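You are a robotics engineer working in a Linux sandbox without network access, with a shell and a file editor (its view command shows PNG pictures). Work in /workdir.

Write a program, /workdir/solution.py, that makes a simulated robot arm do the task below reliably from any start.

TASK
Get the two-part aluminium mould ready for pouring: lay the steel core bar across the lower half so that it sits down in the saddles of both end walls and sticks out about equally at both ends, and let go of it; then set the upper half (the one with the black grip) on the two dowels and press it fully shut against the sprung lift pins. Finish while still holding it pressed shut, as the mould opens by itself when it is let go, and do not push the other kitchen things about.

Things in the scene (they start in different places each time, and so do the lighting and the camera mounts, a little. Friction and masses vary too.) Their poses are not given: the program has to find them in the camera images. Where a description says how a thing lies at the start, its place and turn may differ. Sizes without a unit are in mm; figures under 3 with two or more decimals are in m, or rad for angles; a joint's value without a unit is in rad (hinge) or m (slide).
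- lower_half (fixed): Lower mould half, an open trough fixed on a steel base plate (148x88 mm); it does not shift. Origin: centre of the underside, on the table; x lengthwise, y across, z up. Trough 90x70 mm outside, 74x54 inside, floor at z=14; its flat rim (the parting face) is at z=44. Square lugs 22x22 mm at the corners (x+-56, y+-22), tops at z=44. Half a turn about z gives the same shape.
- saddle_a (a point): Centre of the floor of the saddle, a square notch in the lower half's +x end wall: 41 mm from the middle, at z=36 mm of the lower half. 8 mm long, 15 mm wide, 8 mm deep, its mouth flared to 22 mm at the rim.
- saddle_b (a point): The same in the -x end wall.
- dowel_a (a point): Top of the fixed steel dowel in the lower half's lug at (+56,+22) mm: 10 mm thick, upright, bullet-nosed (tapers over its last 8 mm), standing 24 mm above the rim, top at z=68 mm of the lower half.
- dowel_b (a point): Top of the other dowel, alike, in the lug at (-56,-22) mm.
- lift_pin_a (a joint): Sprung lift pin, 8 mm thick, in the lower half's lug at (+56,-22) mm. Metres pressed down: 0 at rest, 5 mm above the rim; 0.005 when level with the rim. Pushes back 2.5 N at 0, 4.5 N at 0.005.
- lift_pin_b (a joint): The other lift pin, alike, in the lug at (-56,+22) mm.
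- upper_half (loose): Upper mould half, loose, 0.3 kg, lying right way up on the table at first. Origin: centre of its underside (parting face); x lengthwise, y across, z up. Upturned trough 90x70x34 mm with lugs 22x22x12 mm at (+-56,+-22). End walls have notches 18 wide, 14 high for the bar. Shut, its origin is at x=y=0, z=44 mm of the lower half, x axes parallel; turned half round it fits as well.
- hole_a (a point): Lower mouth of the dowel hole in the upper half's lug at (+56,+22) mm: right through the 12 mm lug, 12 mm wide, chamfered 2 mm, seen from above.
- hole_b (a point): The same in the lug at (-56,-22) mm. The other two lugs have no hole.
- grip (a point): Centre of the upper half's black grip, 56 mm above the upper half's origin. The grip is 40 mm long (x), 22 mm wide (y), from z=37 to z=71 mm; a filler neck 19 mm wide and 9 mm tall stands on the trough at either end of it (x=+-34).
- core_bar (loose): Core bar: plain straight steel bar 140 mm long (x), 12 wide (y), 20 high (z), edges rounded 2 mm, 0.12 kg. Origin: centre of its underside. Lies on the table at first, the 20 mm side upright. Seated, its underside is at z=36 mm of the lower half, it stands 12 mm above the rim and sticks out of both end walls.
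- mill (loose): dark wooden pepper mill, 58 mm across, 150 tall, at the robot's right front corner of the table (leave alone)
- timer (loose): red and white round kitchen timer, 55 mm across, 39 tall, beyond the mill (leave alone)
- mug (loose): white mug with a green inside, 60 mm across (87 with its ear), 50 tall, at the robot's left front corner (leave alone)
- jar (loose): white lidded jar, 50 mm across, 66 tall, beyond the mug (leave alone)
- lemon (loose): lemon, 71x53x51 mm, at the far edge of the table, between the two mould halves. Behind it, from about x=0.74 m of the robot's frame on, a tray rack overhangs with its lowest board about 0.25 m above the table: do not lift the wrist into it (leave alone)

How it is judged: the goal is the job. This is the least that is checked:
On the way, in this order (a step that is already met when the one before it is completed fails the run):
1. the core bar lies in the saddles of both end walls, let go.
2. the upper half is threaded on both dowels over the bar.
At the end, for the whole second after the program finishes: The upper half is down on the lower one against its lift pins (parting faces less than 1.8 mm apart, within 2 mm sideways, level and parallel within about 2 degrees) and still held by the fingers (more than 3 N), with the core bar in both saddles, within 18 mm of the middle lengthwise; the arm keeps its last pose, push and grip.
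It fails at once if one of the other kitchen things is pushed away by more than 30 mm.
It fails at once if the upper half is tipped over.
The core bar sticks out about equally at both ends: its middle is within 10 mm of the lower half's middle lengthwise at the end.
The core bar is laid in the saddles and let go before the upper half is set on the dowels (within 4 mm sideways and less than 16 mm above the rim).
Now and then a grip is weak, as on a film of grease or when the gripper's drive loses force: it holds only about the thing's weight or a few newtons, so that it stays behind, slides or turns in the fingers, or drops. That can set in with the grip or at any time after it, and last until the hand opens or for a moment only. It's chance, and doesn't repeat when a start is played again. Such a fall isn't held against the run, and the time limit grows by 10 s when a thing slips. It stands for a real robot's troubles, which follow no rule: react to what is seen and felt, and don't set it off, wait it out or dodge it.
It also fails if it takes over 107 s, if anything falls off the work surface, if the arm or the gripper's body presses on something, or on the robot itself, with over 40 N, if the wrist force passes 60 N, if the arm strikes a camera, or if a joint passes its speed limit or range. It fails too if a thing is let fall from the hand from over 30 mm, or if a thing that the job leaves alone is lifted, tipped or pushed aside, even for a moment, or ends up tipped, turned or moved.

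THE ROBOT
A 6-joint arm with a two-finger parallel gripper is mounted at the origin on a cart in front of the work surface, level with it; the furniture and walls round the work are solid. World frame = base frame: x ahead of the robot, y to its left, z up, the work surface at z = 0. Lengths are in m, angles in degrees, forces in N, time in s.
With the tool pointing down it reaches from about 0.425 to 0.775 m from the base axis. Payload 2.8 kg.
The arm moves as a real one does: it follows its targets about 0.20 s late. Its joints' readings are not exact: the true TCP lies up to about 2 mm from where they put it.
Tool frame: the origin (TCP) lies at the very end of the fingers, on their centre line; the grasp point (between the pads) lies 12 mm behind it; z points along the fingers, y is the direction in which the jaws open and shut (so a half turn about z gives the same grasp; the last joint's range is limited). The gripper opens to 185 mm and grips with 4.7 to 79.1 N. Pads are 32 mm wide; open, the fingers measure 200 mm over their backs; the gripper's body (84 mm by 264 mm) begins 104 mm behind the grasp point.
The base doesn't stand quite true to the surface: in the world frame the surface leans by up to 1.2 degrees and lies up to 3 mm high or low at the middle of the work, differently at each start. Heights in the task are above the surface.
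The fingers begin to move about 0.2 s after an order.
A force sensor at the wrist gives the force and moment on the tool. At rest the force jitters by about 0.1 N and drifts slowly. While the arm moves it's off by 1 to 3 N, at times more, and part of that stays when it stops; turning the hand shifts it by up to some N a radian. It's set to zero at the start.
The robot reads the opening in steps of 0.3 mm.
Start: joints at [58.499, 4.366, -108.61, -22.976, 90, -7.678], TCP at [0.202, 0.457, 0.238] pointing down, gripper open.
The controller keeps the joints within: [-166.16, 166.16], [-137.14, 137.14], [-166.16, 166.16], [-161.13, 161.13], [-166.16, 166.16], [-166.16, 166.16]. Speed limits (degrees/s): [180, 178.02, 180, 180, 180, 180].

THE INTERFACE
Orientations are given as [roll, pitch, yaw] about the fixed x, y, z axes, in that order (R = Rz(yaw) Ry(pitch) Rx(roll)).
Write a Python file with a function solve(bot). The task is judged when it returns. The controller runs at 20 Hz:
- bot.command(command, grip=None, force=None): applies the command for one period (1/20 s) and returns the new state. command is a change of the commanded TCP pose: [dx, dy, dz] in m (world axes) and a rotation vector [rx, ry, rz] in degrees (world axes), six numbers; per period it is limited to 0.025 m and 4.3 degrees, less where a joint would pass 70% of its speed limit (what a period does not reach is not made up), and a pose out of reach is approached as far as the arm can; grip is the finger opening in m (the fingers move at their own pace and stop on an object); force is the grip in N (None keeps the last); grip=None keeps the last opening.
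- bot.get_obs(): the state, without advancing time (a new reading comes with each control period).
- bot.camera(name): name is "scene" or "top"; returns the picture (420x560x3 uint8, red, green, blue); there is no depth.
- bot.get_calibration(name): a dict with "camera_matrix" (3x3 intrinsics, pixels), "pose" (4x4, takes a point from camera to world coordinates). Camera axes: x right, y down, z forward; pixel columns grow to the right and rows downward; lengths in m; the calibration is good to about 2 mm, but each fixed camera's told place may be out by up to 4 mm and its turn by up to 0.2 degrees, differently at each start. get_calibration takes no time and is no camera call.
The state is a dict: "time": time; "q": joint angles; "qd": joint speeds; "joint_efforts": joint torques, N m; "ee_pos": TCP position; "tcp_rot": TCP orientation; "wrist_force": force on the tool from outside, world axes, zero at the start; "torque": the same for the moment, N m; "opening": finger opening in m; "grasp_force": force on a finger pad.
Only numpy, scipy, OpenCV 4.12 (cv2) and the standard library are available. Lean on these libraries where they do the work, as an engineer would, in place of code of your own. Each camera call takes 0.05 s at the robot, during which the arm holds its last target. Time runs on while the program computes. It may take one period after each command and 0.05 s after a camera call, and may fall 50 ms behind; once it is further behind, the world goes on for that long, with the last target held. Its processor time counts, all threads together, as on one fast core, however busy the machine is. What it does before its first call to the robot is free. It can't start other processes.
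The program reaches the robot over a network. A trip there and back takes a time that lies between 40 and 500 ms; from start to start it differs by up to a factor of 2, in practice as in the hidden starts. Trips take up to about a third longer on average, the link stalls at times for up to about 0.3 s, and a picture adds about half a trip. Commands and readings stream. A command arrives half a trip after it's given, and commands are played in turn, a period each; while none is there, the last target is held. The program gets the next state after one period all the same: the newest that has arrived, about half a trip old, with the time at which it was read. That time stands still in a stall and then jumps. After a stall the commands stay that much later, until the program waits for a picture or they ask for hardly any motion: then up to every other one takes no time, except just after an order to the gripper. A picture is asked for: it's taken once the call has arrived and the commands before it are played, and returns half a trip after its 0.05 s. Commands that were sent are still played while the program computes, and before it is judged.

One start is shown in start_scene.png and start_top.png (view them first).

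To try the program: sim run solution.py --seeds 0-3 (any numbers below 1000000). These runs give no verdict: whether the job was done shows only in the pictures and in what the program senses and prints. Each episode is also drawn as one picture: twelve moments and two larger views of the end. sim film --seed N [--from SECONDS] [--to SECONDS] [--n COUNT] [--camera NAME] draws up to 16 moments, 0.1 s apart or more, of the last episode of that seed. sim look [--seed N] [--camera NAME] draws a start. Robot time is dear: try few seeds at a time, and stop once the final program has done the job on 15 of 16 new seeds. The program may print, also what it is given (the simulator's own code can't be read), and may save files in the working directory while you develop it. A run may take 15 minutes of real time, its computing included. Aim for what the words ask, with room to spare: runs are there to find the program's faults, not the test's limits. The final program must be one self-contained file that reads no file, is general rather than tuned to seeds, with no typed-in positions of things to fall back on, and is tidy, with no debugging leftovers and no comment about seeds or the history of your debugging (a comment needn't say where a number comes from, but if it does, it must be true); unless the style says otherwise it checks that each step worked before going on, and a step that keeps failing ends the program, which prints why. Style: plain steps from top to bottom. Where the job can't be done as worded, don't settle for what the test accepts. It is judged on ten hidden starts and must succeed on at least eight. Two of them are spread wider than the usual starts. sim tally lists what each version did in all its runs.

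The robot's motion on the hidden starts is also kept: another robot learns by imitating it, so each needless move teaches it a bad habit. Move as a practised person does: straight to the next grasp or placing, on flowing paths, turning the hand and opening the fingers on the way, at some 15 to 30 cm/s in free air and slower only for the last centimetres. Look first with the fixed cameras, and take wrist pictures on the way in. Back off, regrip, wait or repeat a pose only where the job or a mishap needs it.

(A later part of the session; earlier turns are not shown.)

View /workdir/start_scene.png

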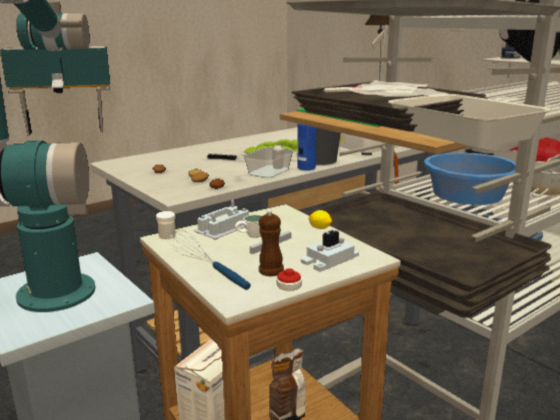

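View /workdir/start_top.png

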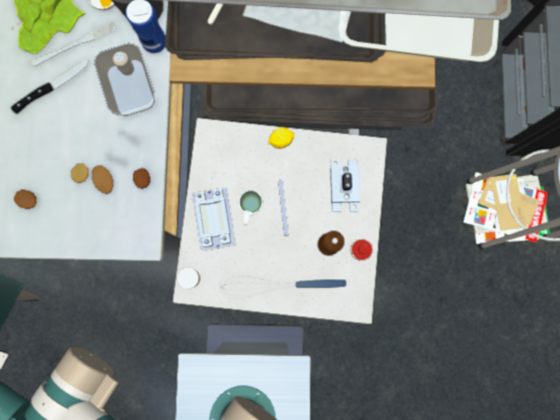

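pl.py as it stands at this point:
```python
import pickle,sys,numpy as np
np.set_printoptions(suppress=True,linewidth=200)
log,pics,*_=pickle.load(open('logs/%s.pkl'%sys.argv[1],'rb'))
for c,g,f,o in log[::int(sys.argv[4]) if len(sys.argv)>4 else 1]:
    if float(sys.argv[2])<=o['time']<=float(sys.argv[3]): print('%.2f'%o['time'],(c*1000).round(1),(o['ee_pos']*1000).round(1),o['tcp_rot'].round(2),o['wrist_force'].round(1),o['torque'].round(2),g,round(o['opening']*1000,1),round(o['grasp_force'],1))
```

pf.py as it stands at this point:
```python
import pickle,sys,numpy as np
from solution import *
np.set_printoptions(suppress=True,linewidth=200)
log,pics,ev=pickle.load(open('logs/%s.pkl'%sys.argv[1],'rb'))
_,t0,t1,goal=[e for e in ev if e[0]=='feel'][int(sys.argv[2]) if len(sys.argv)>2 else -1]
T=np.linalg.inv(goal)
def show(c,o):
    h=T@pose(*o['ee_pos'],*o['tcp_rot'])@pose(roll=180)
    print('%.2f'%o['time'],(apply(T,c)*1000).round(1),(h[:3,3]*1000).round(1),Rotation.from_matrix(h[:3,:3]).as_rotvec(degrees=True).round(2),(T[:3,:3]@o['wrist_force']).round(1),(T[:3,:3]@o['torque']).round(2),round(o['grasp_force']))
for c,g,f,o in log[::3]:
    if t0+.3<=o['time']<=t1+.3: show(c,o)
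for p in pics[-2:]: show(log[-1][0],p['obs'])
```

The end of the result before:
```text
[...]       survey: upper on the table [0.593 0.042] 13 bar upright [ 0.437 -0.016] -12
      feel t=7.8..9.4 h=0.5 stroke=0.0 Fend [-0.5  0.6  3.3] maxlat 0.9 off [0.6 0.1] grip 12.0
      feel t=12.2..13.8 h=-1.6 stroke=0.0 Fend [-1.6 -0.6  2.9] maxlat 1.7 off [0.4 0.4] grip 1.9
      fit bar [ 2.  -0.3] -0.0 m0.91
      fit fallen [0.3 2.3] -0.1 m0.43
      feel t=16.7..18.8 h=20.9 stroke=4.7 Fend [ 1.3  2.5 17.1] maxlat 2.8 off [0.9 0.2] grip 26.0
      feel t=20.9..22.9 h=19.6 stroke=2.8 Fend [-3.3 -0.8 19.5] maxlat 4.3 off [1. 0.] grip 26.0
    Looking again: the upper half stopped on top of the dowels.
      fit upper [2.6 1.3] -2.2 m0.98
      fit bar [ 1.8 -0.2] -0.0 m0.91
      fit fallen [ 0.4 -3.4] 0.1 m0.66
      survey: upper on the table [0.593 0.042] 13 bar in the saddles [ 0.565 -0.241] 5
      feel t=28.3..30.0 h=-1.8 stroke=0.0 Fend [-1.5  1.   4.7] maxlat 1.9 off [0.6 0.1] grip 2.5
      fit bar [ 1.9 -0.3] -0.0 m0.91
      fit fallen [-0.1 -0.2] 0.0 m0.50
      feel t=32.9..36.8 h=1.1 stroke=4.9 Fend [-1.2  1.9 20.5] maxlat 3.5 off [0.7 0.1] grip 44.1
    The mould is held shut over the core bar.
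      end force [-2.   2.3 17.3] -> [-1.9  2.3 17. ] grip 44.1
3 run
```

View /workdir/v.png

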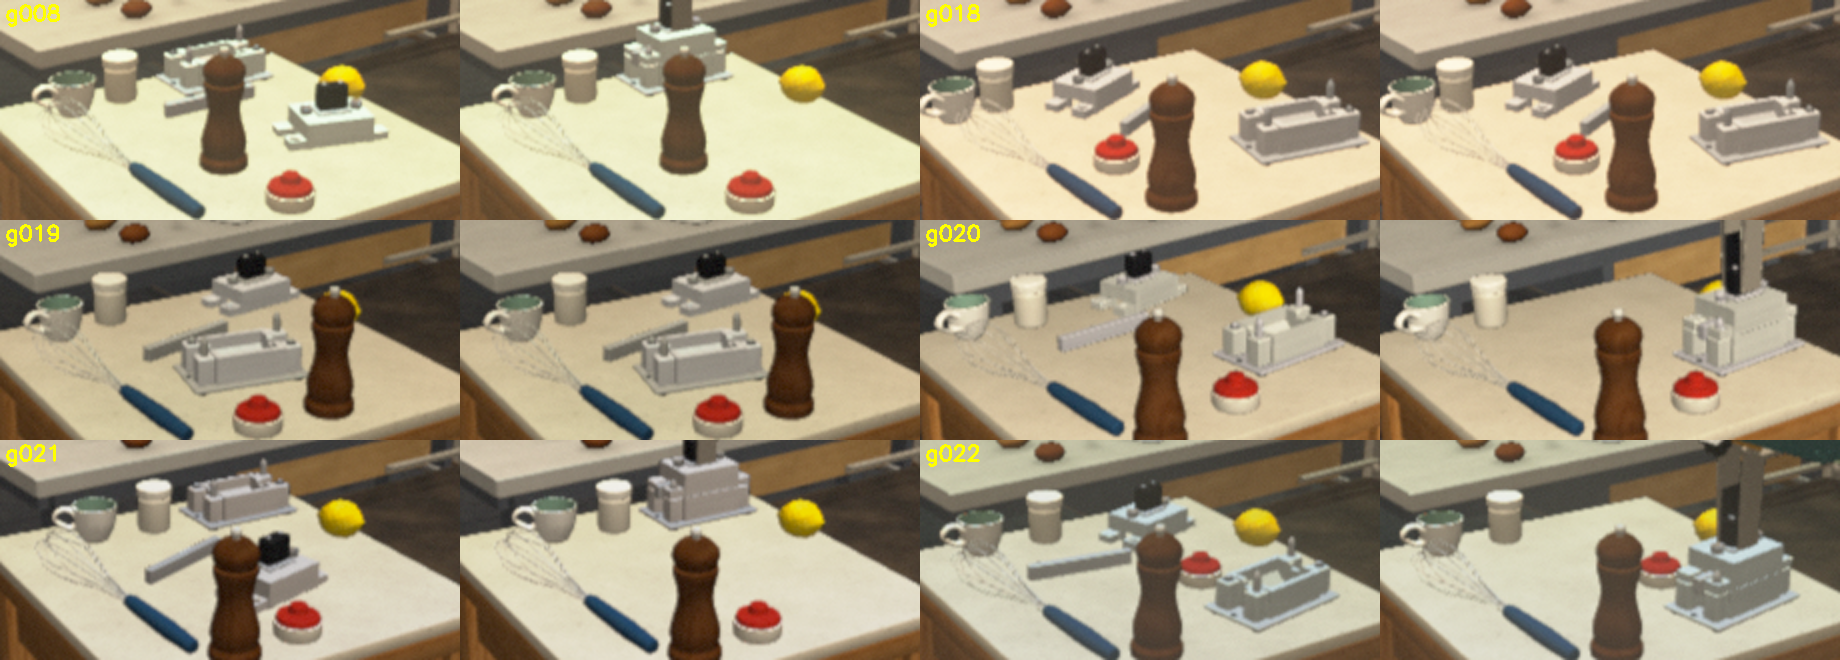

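```bash
cd /workdir; python3 pl.py g019 18.3 20 1 | cut -c1-150; echo; python3 pl.py g008 19.8 21 1 | cut -c1-150; echo; python3 pl.py g008 15.6 16.8 2 | cut -c1-150; python3 pf.py g021 | tail -42;  python3 pf.py g021 0 | head -12
```

```text
18.33 [ 477.2 -135.9   78.4] [ 479.6 -136.8   80.4] [-179.18   -1.09  -15.03] [-2.1 -0.  19.3] [0.16 0.8  0.02] 0.0 21.8 11.6
18.38 [ 477.2 -135.9   78.4] [ 479.6 -136.9   80.4] [-179.18   -1.09  -15.03] [-1.2 -0.4 18.8] [ 0.06  0.56 -0.01] 0.0 21.8 11.6
18.43 [ 477.2 -135.9   78.4] [ 479.6 -136.9   80.4] [-179.18   -1.09  -15.04] [-1.1 -0.5 18.8] [ 0.06  0.54 -0.  ] 0.0 21.8 11.6
18.48 [ 477.2 -135.9   78.4] [ 479.6 -136.9   80.4] [-179.18   -1.09  -15.04] [-1.1 -0.5 18.7] [ 0.06  0.55 -0.  ] 0.0 21.8 11.6
18.54 [ 477.2 -135.9   78.4] [ 479.6 -136.9   80.4] [-179.18   -1.09  -15.04] [-1.  -0.5 18.7] [0.07 0.55 0.01] 0.0 21.8 11.6
18.58 [ 477.2 -135.9   78.4] [ 479.6 -136.9   80.4] [-179.18   -1.09  -15.04] [-1.  -0.5 18.7] [0.07 0.54 0.  ] 0.0 21.8 11.6
18.62 [ 477.2 -135.9   78.4] [ 479.6 -136.9   80.4] [-179.18   -1.09  -15.04] [-1.1 -0.5 18.7] [0.06 0.54 0.  ] 0.0 21.8 11.6
18.69 [ 479.6 -136.9   80.4] [ 479.6 -136.9   80.4] [-179.18   -1.09  -15.03] [-1.  -0.5 18.8] [0.06 0.55 0.01] 0.042 21.8 11.6
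18.73 [ 479.6 -136.9   80.4] [ 479.6 -136.9   80.4] [-179.18   -1.09  -15.04] [-1.1 -0.6 18.7] [0.06 0.55 0.01] 0.042 21.8 11.6
18.78 [ 479.6 -136.9   80.4] [ 479.6 -136.9   80.4] [-179.18   -1.09  -15.03] [-1.1 -0.5 18.8] [ 0.07  0.55 -0.  ] 0.042 21.8 11.6
18.84 [ 479.6 -136.9   80.4] [ 479.6 -136.8   80.4] [-179.18   -1.08  -15.03] [-0.9 -0.8 18.7] [0.01 0.55 0.06] 0.042 21.8 36.0
18.89 [ 479.6 -136.9   80.4] [ 479.6 -136.9   80.4] [-179.18   -1.09  -15.04] [-1.  -0.8 18.9] [0.02 0.55 0.07] 0.042 21.8 35.9
18.93 [ 479.6 -136.9   80.4] [ 479.6 -136.9   80.4] [-179.18   -1.09  -15.03] [-1.  -0.9 18.8] [0.02 0.54 0.06] 0.042 21.8 35.9
18.98 [ 479.6 -136.9   80.4] [ 479.6 -136.9   80.4] [-179.18   -1.09  -15.04] [ 1.2 -1.8 19.6] [-0.17  0.04  0.07] 0.042 21.8 36.0
19.04 [ 479.6 -136.9   81. ] [ 479.6 -136.8   80.4] [-179.16   -1.05  -15.04] [-0.1 -0.5 20. ] [0.21 0.23 0.06] 0.042 22.2 9.3
19.08 [ 479.5 -136.9   83. ] [ 479.8 -136.    80.2] [-178.99   -1.    -15.03] [-4.2 10.4 29.6] [ 2.72  1.23 -0.04] 0.042 25.9 15.0

19.80 [528.4   5.7  -1.5] [528.6   5.8   1.6] [179.77   0.15  -9.99] [-1.4  5.1 -0.7] [-0.01 -0.01 -0.05] 0.0 20.0 12.0
19.85 [528.4   5.7  -1.9] [528.5   5.8   1.1] [179.77   0.16  -9.99] [-1.4  5.1 -0.7] [ 0.    0.   -0.04] 0.0 20.0 12.0
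19.89 [528.4   5.7  -2.4] [528.5   5.8   0.7] [179.78   0.17  -9.99] [-1.8  5.1 -0.5] [-0.01 -0.01 -0.04] 0.0 20.0 12.0
19.95 [528.4   5.7  -2.9] [528.4   5.8   0.1] [179.77   0.18  -9.99] [-1.6  5.  -0.8] [-0.01 -0.01 -0.04] 0.0 20.0 12.0
20.00 [528.4   5.7  -3.4] [528.4   5.8  -0.3] [179.77   0.18  -9.99] [-2.7  5.   2.2] [ 0.03  0.25 -0.03] 0.0 20.0 13.9
20.05 [528.1   5.7  -3.8] [528.4   5.8  -0.3] [179.77   0.16  -9.99] [-11.9   5.6  14. ] [0.24 2.68 0.04] 0.0 20.0 17.5
20.09 [528.4   5.8  -0.3] [528.4   5.7  -0.3] [179.77   0.14  -9.99] [-8.7  5.2  9.8] [0.17 1.9  0.04] 0.036000000000000004 20.0 16.5
20.15 [528.4   5.8  -0.3] [528.4   5.8  -0.3] [179.77   0.13  -9.98] [-11.4   5.4  13.6] [0.24 2.61 0.04] 0.036000000000000004 20.0 17.5
20.19 [528.4   5.8  -0.3] [528.5   5.8  -0.3] [179.78   0.12  -9.99] [-13.4   5.4  16.5] [0.27 3.14 0.05] 0.036000000000000004 20.0 18.1
20.25 [528.4   5.8  -0.3] [528.5   5.8  -0.3] [179.78   0.1   -9.98] [-17.3   5.8  22. ] [0.34 4.17 0.04] 0.036000000000000004 20.0 19.2
20.29 [528.4   5.8  -0.3] [528.6   5.8  -0.3] [179.78   0.08  -9.99] [-15.1   5.8  20.5] [0.28 3.59 0.03] 0.036000000000000004 20.0 18.8
20.33 [528.4   5.8  -0.3] [528.7   5.8  -0.3] [179.78   0.05  -9.99] [-21.6   6.3  29.5] [0.55 5.23 0.06] 0.036000000000000004 20.0 21.3
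20.40 [528.4   5.8  -0.3] [528.9   5.8  -0.4] [179.78  -0.01  -9.98] [-31.2   7.   43.5] [0.68 7.75 0.06] 0.036000000000000004 20.0 25.8
20.45 [528.4   5.8   0.9] [528.9   5.7  -0.4] [179.78  -0.04  -9.98] [-33.4   7.4  47.5] [0.73 8.31 0.07] 0.036000000000000004 20.0 28.2
20.50 [528.4   5.8   2.7] [528.9   5.7  -0.4] [179.79  -0.05  -9.98] [-29.2   7.   44.2] [0.67 7.35 0.08] 0.036000000000000004 20.0 27.5
20.55 [528.5   5.8   6.3] [528.9   5.8  -0.4] [179.78  -0.05  -9.98] [-29.3   7.   44.2] [0.67 7.35 0.08] 0.036000000000000004 20.0 27.5
20.59 [528.5   5.8  11.4] [528.9   5.7  -0.4] [179.78  -0.05  -9.98] [-29.4   6.9  44.2] [0.67 7.35 0.08] 0.036000000000000004 20.0 27.5
20.65 [528.5   5.8  17.9] [529.1   5.3  -0.3] [179.71  -0.09  -9.99] [ 0.6 -0.  14.3] [-1.36  0.03 -0.02] 0.036000000000000004 23.1 6.8
20.70 [528.6   5.9  26. ] [528.6   2.3  -0.2] [179.11  -0.12 -10.  ] [-21.9 -15.   36.6] [-4.34  5.24  0.24] 0.036000000000000004 30.9 18.2
20.74 [528.7   5.9  35.4] [528.5   1.2  -0.1] [178.91  -0.13 -10.01] [-25.  -15.   32.2] [-4.49  5.89  0.29] 0.036000000000000004 33.1 16.0
20.80 [528.7   5.9  46.4] [528.4   1.2  -0.1] [178.91  -0.12 -10.01] [-20.9 -15.4  29.5] [-4.62  4.95  0.23] 0.036000000000000004 33.1 14.6
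20.85 [528.8   5.9  57.2] [528.6   2.1   0. ] [179.09  -0.12 -10.01] [-0.2 -0.8 10.2] [-1.49 -0.14 -0.02] 0.036000000000000004 34.3 4.6
20.90 [528.9   6.   66.5] [528.5   3.3  -0.1] [179.32  -0.04 -10.01] [0.7 0.4 7.5] [-1.2  -0.46 -0.07] 0.036000000000000004 35.3 3.8
20.95 [528.9   6.   74.2] [527.6   4.3  -0.1] [179.49   0.15 -10.  ] [-0.6  4.9  0.5] [-0.05 -0.16 -0.05] 0.036000000000000004 35.9 0.3
20.99 [528.9   6.   80. ] [526.5   5.    0.3] [179.58   0.38 -10.  ] [-1.7  4.9 -0.6] [ 0.02 -0.02 -0.05] 0.036000000000000004 35.9 0.0

15.68 [527.9   1.2  -2.5] [528.    1.   -0.2] [179.83   0.29  -3.64] [-4.6  4.7  4.7] [0.13 0.77 0.03] 0.044 44.0 2.2
15.78 [528.   1.   1.] [528.1   1.   -0.3] [179.81   0.26  -3.61] [-9.4  3.9 11.8] [0.13 1.98 0.15] 0.044 44.0 5.9
15.88 [528.   1.   1.] [528.1   0.9  -0.3] [179.79   0.23  -3.59] [-15.6   3.9  20.6] [0.26 3.55 0.19] 0.044 44.0 10.2
15.98 [528.   1.   1.] [528.1   1.   -0.3] [179.78   0.2   -3.59] [-19.6   4.1  26.4] [0.35 4.6  0.16] 0.0 44.0 13.1
16.07 [528.   1.   1.] [528.1   0.9  -0.4] [179.78   0.18  -3.58] [-23.8   4.5  32.4] [0.45 5.66 0.17] 0.0 44.0 16.1
16.18 [528.   1.   1.] [528.1   1.   -0.4] [179.77   0.17  -3.58] [-23.    4.4  32.3] [0.42 5.49 0.15] 0.0 44.0 16.0
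16.27 [528.   1.   1.] [528.1   1.   -0.3] [179.78   0.19  -3.56] [-10.8   3.6  15.7] [0.15 2.32 0.17] 0.0 44.0 7.8
33.63 [-0.9 -1.8 -0.6] [ 0.5 -0.1  4. ] [-0.13 -0.23 -0.02] [-3.5 -9.4  4.6] [-2.25  0.94 -0.21] 41
33.77 [-1.2 -2.1 -0.6] [ 0.5 -0.1  2.7] [-0.13 -0.24 -0.02] [-4.3 -9.6  5.5] [-2.35  1.1  -0.22] 41
33.93 [-1.4 -2.4 -1.3] [ 0.4 -0.1  2. ] [-0.13 -0.31 -0.02] [-2.6 -9.2  6.2] [-2.18  0.64 -0.22] 41
34.07 [-1.5 -2.7 -1.7] [ 0.4 -0.1  1.8] [-0.12 -0.35 -0.02] [-1.4 -8.9  6.2] [-2.13  0.27 -0.22] 41
34.22 [-1.5 -3.  -1.8] [ 0.3 -0.2  1.7] [-0.11 -0.4  -0.03] [-0.4 -6.8  5.7] [-1.51  0.05 -0.17] 41
34.37 [-1.5 -3.1 -2. ] [ 0.3 -0.2  1.5] [-0.1  -0.44 -0.03] [-0.1 -5.9  5.7] [-1.23 -0.05 -0.15] 41
34.52 [-1.5 -3.3 -2.1] [ 0.3 -0.3  1.5] [-0.09 -0.47 -0.01] [-0.1 -4.8  5.5] [-0.95 -0.1  -0.21] 41
34.68 [-1.5 -3.3 -2.1] [ 0.2 -0.2  1.4] [-0.09 -0.48  0.01] [ 0.3 -4.2  5.7] [-0.8  -0.13 -0.19] 41
34.83 [-1.5 -3.4 -2.4] [ 0.2 -0.3  1.1] [-0.09 -0.47  0.02] [ 0.3 -3.9  5.8] [-0.67 -0.13 -0.17] 41
34.98 [-1.5 -3.5 -2.5] [ 0.2 -0.3  1.1] [-0.09 -0.47  0.03] [ 0.3 -3.5  5.7] [-0.6  -0.11 -0.18] 41
35.13 [-1.5 -3.5 -2.6] [ 0.2 -0.3  0.9] [-0.09 -0.48  0.04] [ 0.2 -3.5  5.8] [-0.53 -0.12 -0.16] 41
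35.27 [-1.5 -3.5 -2.7] [ 0.2 -0.3  0.8] [-0.09 -0.47  0.04] [ 0.3 -3.3  5.8] [-0.49 -0.1  -0.15] 41
35.42 [-1.5 -3.6 -2.9] [ 0.2 -0.3  0.7] [-0.08 -0.48  0.05] [ 0.2 -3.2  5.9] [-0.47 -0.09 -0.15] 41
35.58 [-1.6 -3.6 -3. ] [ 0.2 -0.3  0.6] [-0.08 -0.48  0.05] [ 0.1 -2.9  6.2] [-0.45 -0.08 -0.14] 41
35.73 [-1.6 -3.6 -3.1] [ 0.2 -0.4  0.4] [-0.08 -0.48  0.05] [-0.  -3.3  6.3] [-0.5  -0.07 -0.14] 41
35.88 [-1.6 -3.6 -3.2] [ 0.2 -0.3  0.4] [-0.07 -0.49  0.05] [-0.  -3.2  6.5] [-0.49 -0.01 -0.14] 41
36.02 [-1.7 -3.7 -3.3] [ 0.2 -0.4  0.3] [-0.07 -0.49  0.05] [-0.4 -3.2  7.2] [-0.48  0.14 -0.14] 41
36.18 [-1.8 -3.7 -3.3] [ 0.3 -0.4  0.3] [-0.07 -0.5   0.05] [-0.9 -3.1  8.3] [-0.51  0.36 -0.15] 41
36.33 [-1.9 -3.8 -3.3] [ 0.3 -0.4  0.3] [-0.06 -0.51  0.05] [-1.  -3.   8.9] [-0.49  0.42 -0.14] 41
36.48 [-2.  -3.8 -3.3] [ 0.3 -0.4  0.3] [-0.06 -0.53  0.06] [-1.  -2.9  9.6] [-0.48  0.45 -0.12] 41
36.62 [-2.  -3.8 -1.9] [ 0.3 -0.3  0.3] [-0.06 -0.54  0.06] [-0.8 -2.9 10.4] [-0.44  0.47 -0.12] 41
36.78 [-2.  -3.8 -2. ] [ 0.3 -0.3  0.3] [-0.06 -0.55  0.06] [-0.6 -2.7 10.8] [-0.41  0.43 -0.11] 41
36.93 [-2.  -3.8 -2.1] [ 0.3 -0.4  0.3] [-0.06 -0.55  0.06] [-0.6 -2.6 10.9] [-0.41  0.42 -0.12] 41
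37.08 [-2.  -3.8 -2.2] [ 0.3 -0.4  0.3] [-0.06 -0.55  0.06] [-0.6 -2.7 10.8] [-0.41  0.43 -0.11] 41
37.23 [-2.  -3.8 -2.4] [ 0.3 -0.4  0.3] [-0.06 -0.55  0.06] [-0.7 -2.7 11. ] [-0.39  0.43 -0.12] 41
37.38 [-2.  -3.8 -2.5] [ 0.3 -0.3  0.3] [-0.06 -0.55  0.06] [-0.5 -2.6 11. ] [-0.41  0.43 -0.11] 41
37.52 [-2.  -3.8 -2.7] [ 0.3 -0.3  0.3] [-0.06 -0.55  0.06] [-0.6 -2.8 10.9] [-0.41  0.44 -0.11] 41
37.68 [-2.  -3.8 -2.8] [ 0.3 -0.4  0.3] [-0.06 -0.54  0.06] [-0.6 -2.6 10.9] [-0.41  0.43 -0.12] 41
37.83 [-2.  -3.8 -2.9] [ 0.3 -0.4  0.3] [-0.06 -0.55  0.06] [-0.7 -2.7 11. ] [-0.41  0.43 -0.1 ] 41
37.98 [-2.  -3.8 -3. ] [ 0.3 -0.4  0.3] [-0.06 -0.55  0.06] [-0.7 -2.7 11. ] [-0.42  0.43 -0.12] 41
38.12 [-2.  -3.8 -3.1] [ 0.3 -0.4  0.3] [-0.06 -0.55  0.06] [-0.6 -2.7 11. ] [-0.4   0.44 -0.11] 41
38.27 [-2.  -3.8 -3.2] [ 0.3 -0.4  0.3] [-0.06 -0.55  0.06] [-0.7 -2.7 10.9] [-0.41  0.43 -0.11] 41
38.43 [-2.  -3.8 -3.4] [ 0.3 -0.3  0.3] [-0.06 -0.55  0.06] [-0.5 -2.6 11. ] [-0.4   0.42 -0.1 ] 41
38.57 [-2.  -3.8 -3.5] [ 0.3 -0.4  0.3] [-0.06 -0.55  0.06] [-0.5 -2.8 11. ] [-0.41  0.43 -0.11] 41
38.73 [-2.  -3.8 -3.6] [ 0.3 -0.4  0.3] [-0.06 -0.55  0.06] [-0.5 -2.6 11. ] [-0.41  0.44 -0.1 ] 41
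38.88 [-2.  -3.8 -3.8] [ 0.3 -0.4  0.3] [-0.06 -0.56  0.06] [-1.  -2.8 11.6] [-0.42  0.57 -0.12] 41
39.02 [-2.  -3.8 -3.9] [ 0.3 -0.3  0.3] [-0.05 -0.58  0.06] [-1.1 -2.6 11.8] [-0.46  0.65 -0.07] 41
39.18 [-2.  -3.8 -4. ] [ 0.3 -0.4  0.3] [-0.06 -0.58  0.06] [-1.4 -2.9 12. ] [-0.46  0.77 -0.07] 41
39.33 [-2.  -3.8 -4.1] [ 0.3 -0.4  0.3] [-0.06 -0.59  0.06] [-1.9 -2.7 12.3] [-0.47  0.86 -0.07] 41
39.48 [-2.  -3.8 -4.2] [ 0.3 -0.4  0.3] [-0.06 -0.6   0.06] [-1.9 -2.9 12.6] [-0.49  0.93 -0.07] 41
39.82 [-2.  -3.8 -4.2] [ 0.4 -0.4  0.3] [-0.05 -0.61  0.07] [-2.1 -3.1 12.8] [-0.51  1.06 -0.1 ] 41
40.14 [-2.  -3.8 -4.2] [ 0.3 -0.3  0.2] [-0.05 -0.61  0.08] [-2.3 -2.9 12.9] [-0.51  1.09 -0.1 ] 41
7.49 [ 0.  -0.   6.7] [ 0.7 -0.6 17.3] [-0.06 -0.11  0.03] [ 0.2 -1.3 -2. ] [ 0.05 -0.04  0.04] 12
7.65 [-0.  -0.   4.9] [ 1.4  0.  13.4] [-0.03 -0.25 -0.  ] [ 0.2 -1.1 -1.3] [ 0.02 -0.04  0.03] 12
7.79 [-0.1 -0.   3.5] [0.8 0.3 9.9] [-0.02 -0.19 -0.  ] [ 0.  -1.1 -1.4] [ 0.03 -0.03  0.03] 12
7.94 [-0.  -0.   1.8] [0.4 0.4 7.1] [-0.02 -0.14 -0.  ] [ 0.2 -0.9 -1.7] [ 0.03 -0.03  0.03] 12
8.09 [-0.  -0.   0.3] [0.4 0.4 5.4] [-0.02 -0.13 -0.  ] [-0.  -1.1 -1.5] [ 0.03 -0.04  0.05] 12
8.25 [-0.7 -0.1 -0.6] [0.9 0.3 4.3] [-0.03 -0.24 -0.  ] [ 1.1 -5.6  1. ] [-1.17 -0.35  0.16] 12
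8.39 [-0.2 -0.2 -0.8] [0.4 0.  2.1] [-0.08 -0.13 -0.01] [ 0.5 -8.2 -0.3] [-1.74 -0.11  0.11] 12
8.54 [-0.2 -0.5 -2.3] [ 0.  -0.   0.7] [-0.08 -0.11 -0.01] [ 0.6 -8.1 -0.3] [-1.76 -0.17  0.1 ] 12
8.69 [-0.2 -0.7 -3.4] [-0.  -0.   0.2] [-0.08 -0.11 -0.01] [-0.6 -8.4  1.2] [-1.83  0.29  0.1 ] 12
8.83 [ 0.1 -0.   0.1] [ 0.5 -0.   0.1] [-0.08 -0.22 -0.01] [-3.1 -9.1  7.3] [-1.93  0.97  0.07] 12
8.99 [ 0.1 -0.   0.1] [1.5 0.  0. ] [-0.08 -0.39 -0.01] [-4.3 -9.4 12.5] [-2.12  1.22  0.08] 12
39.82 [-5.2 -4.1 33.5] [-2.9 -0.7 37.9] [-0.05 -0.55  0.07] [-2.1 -3.1 12.8] [-0.51  1.06 -0.1 ] 41
```

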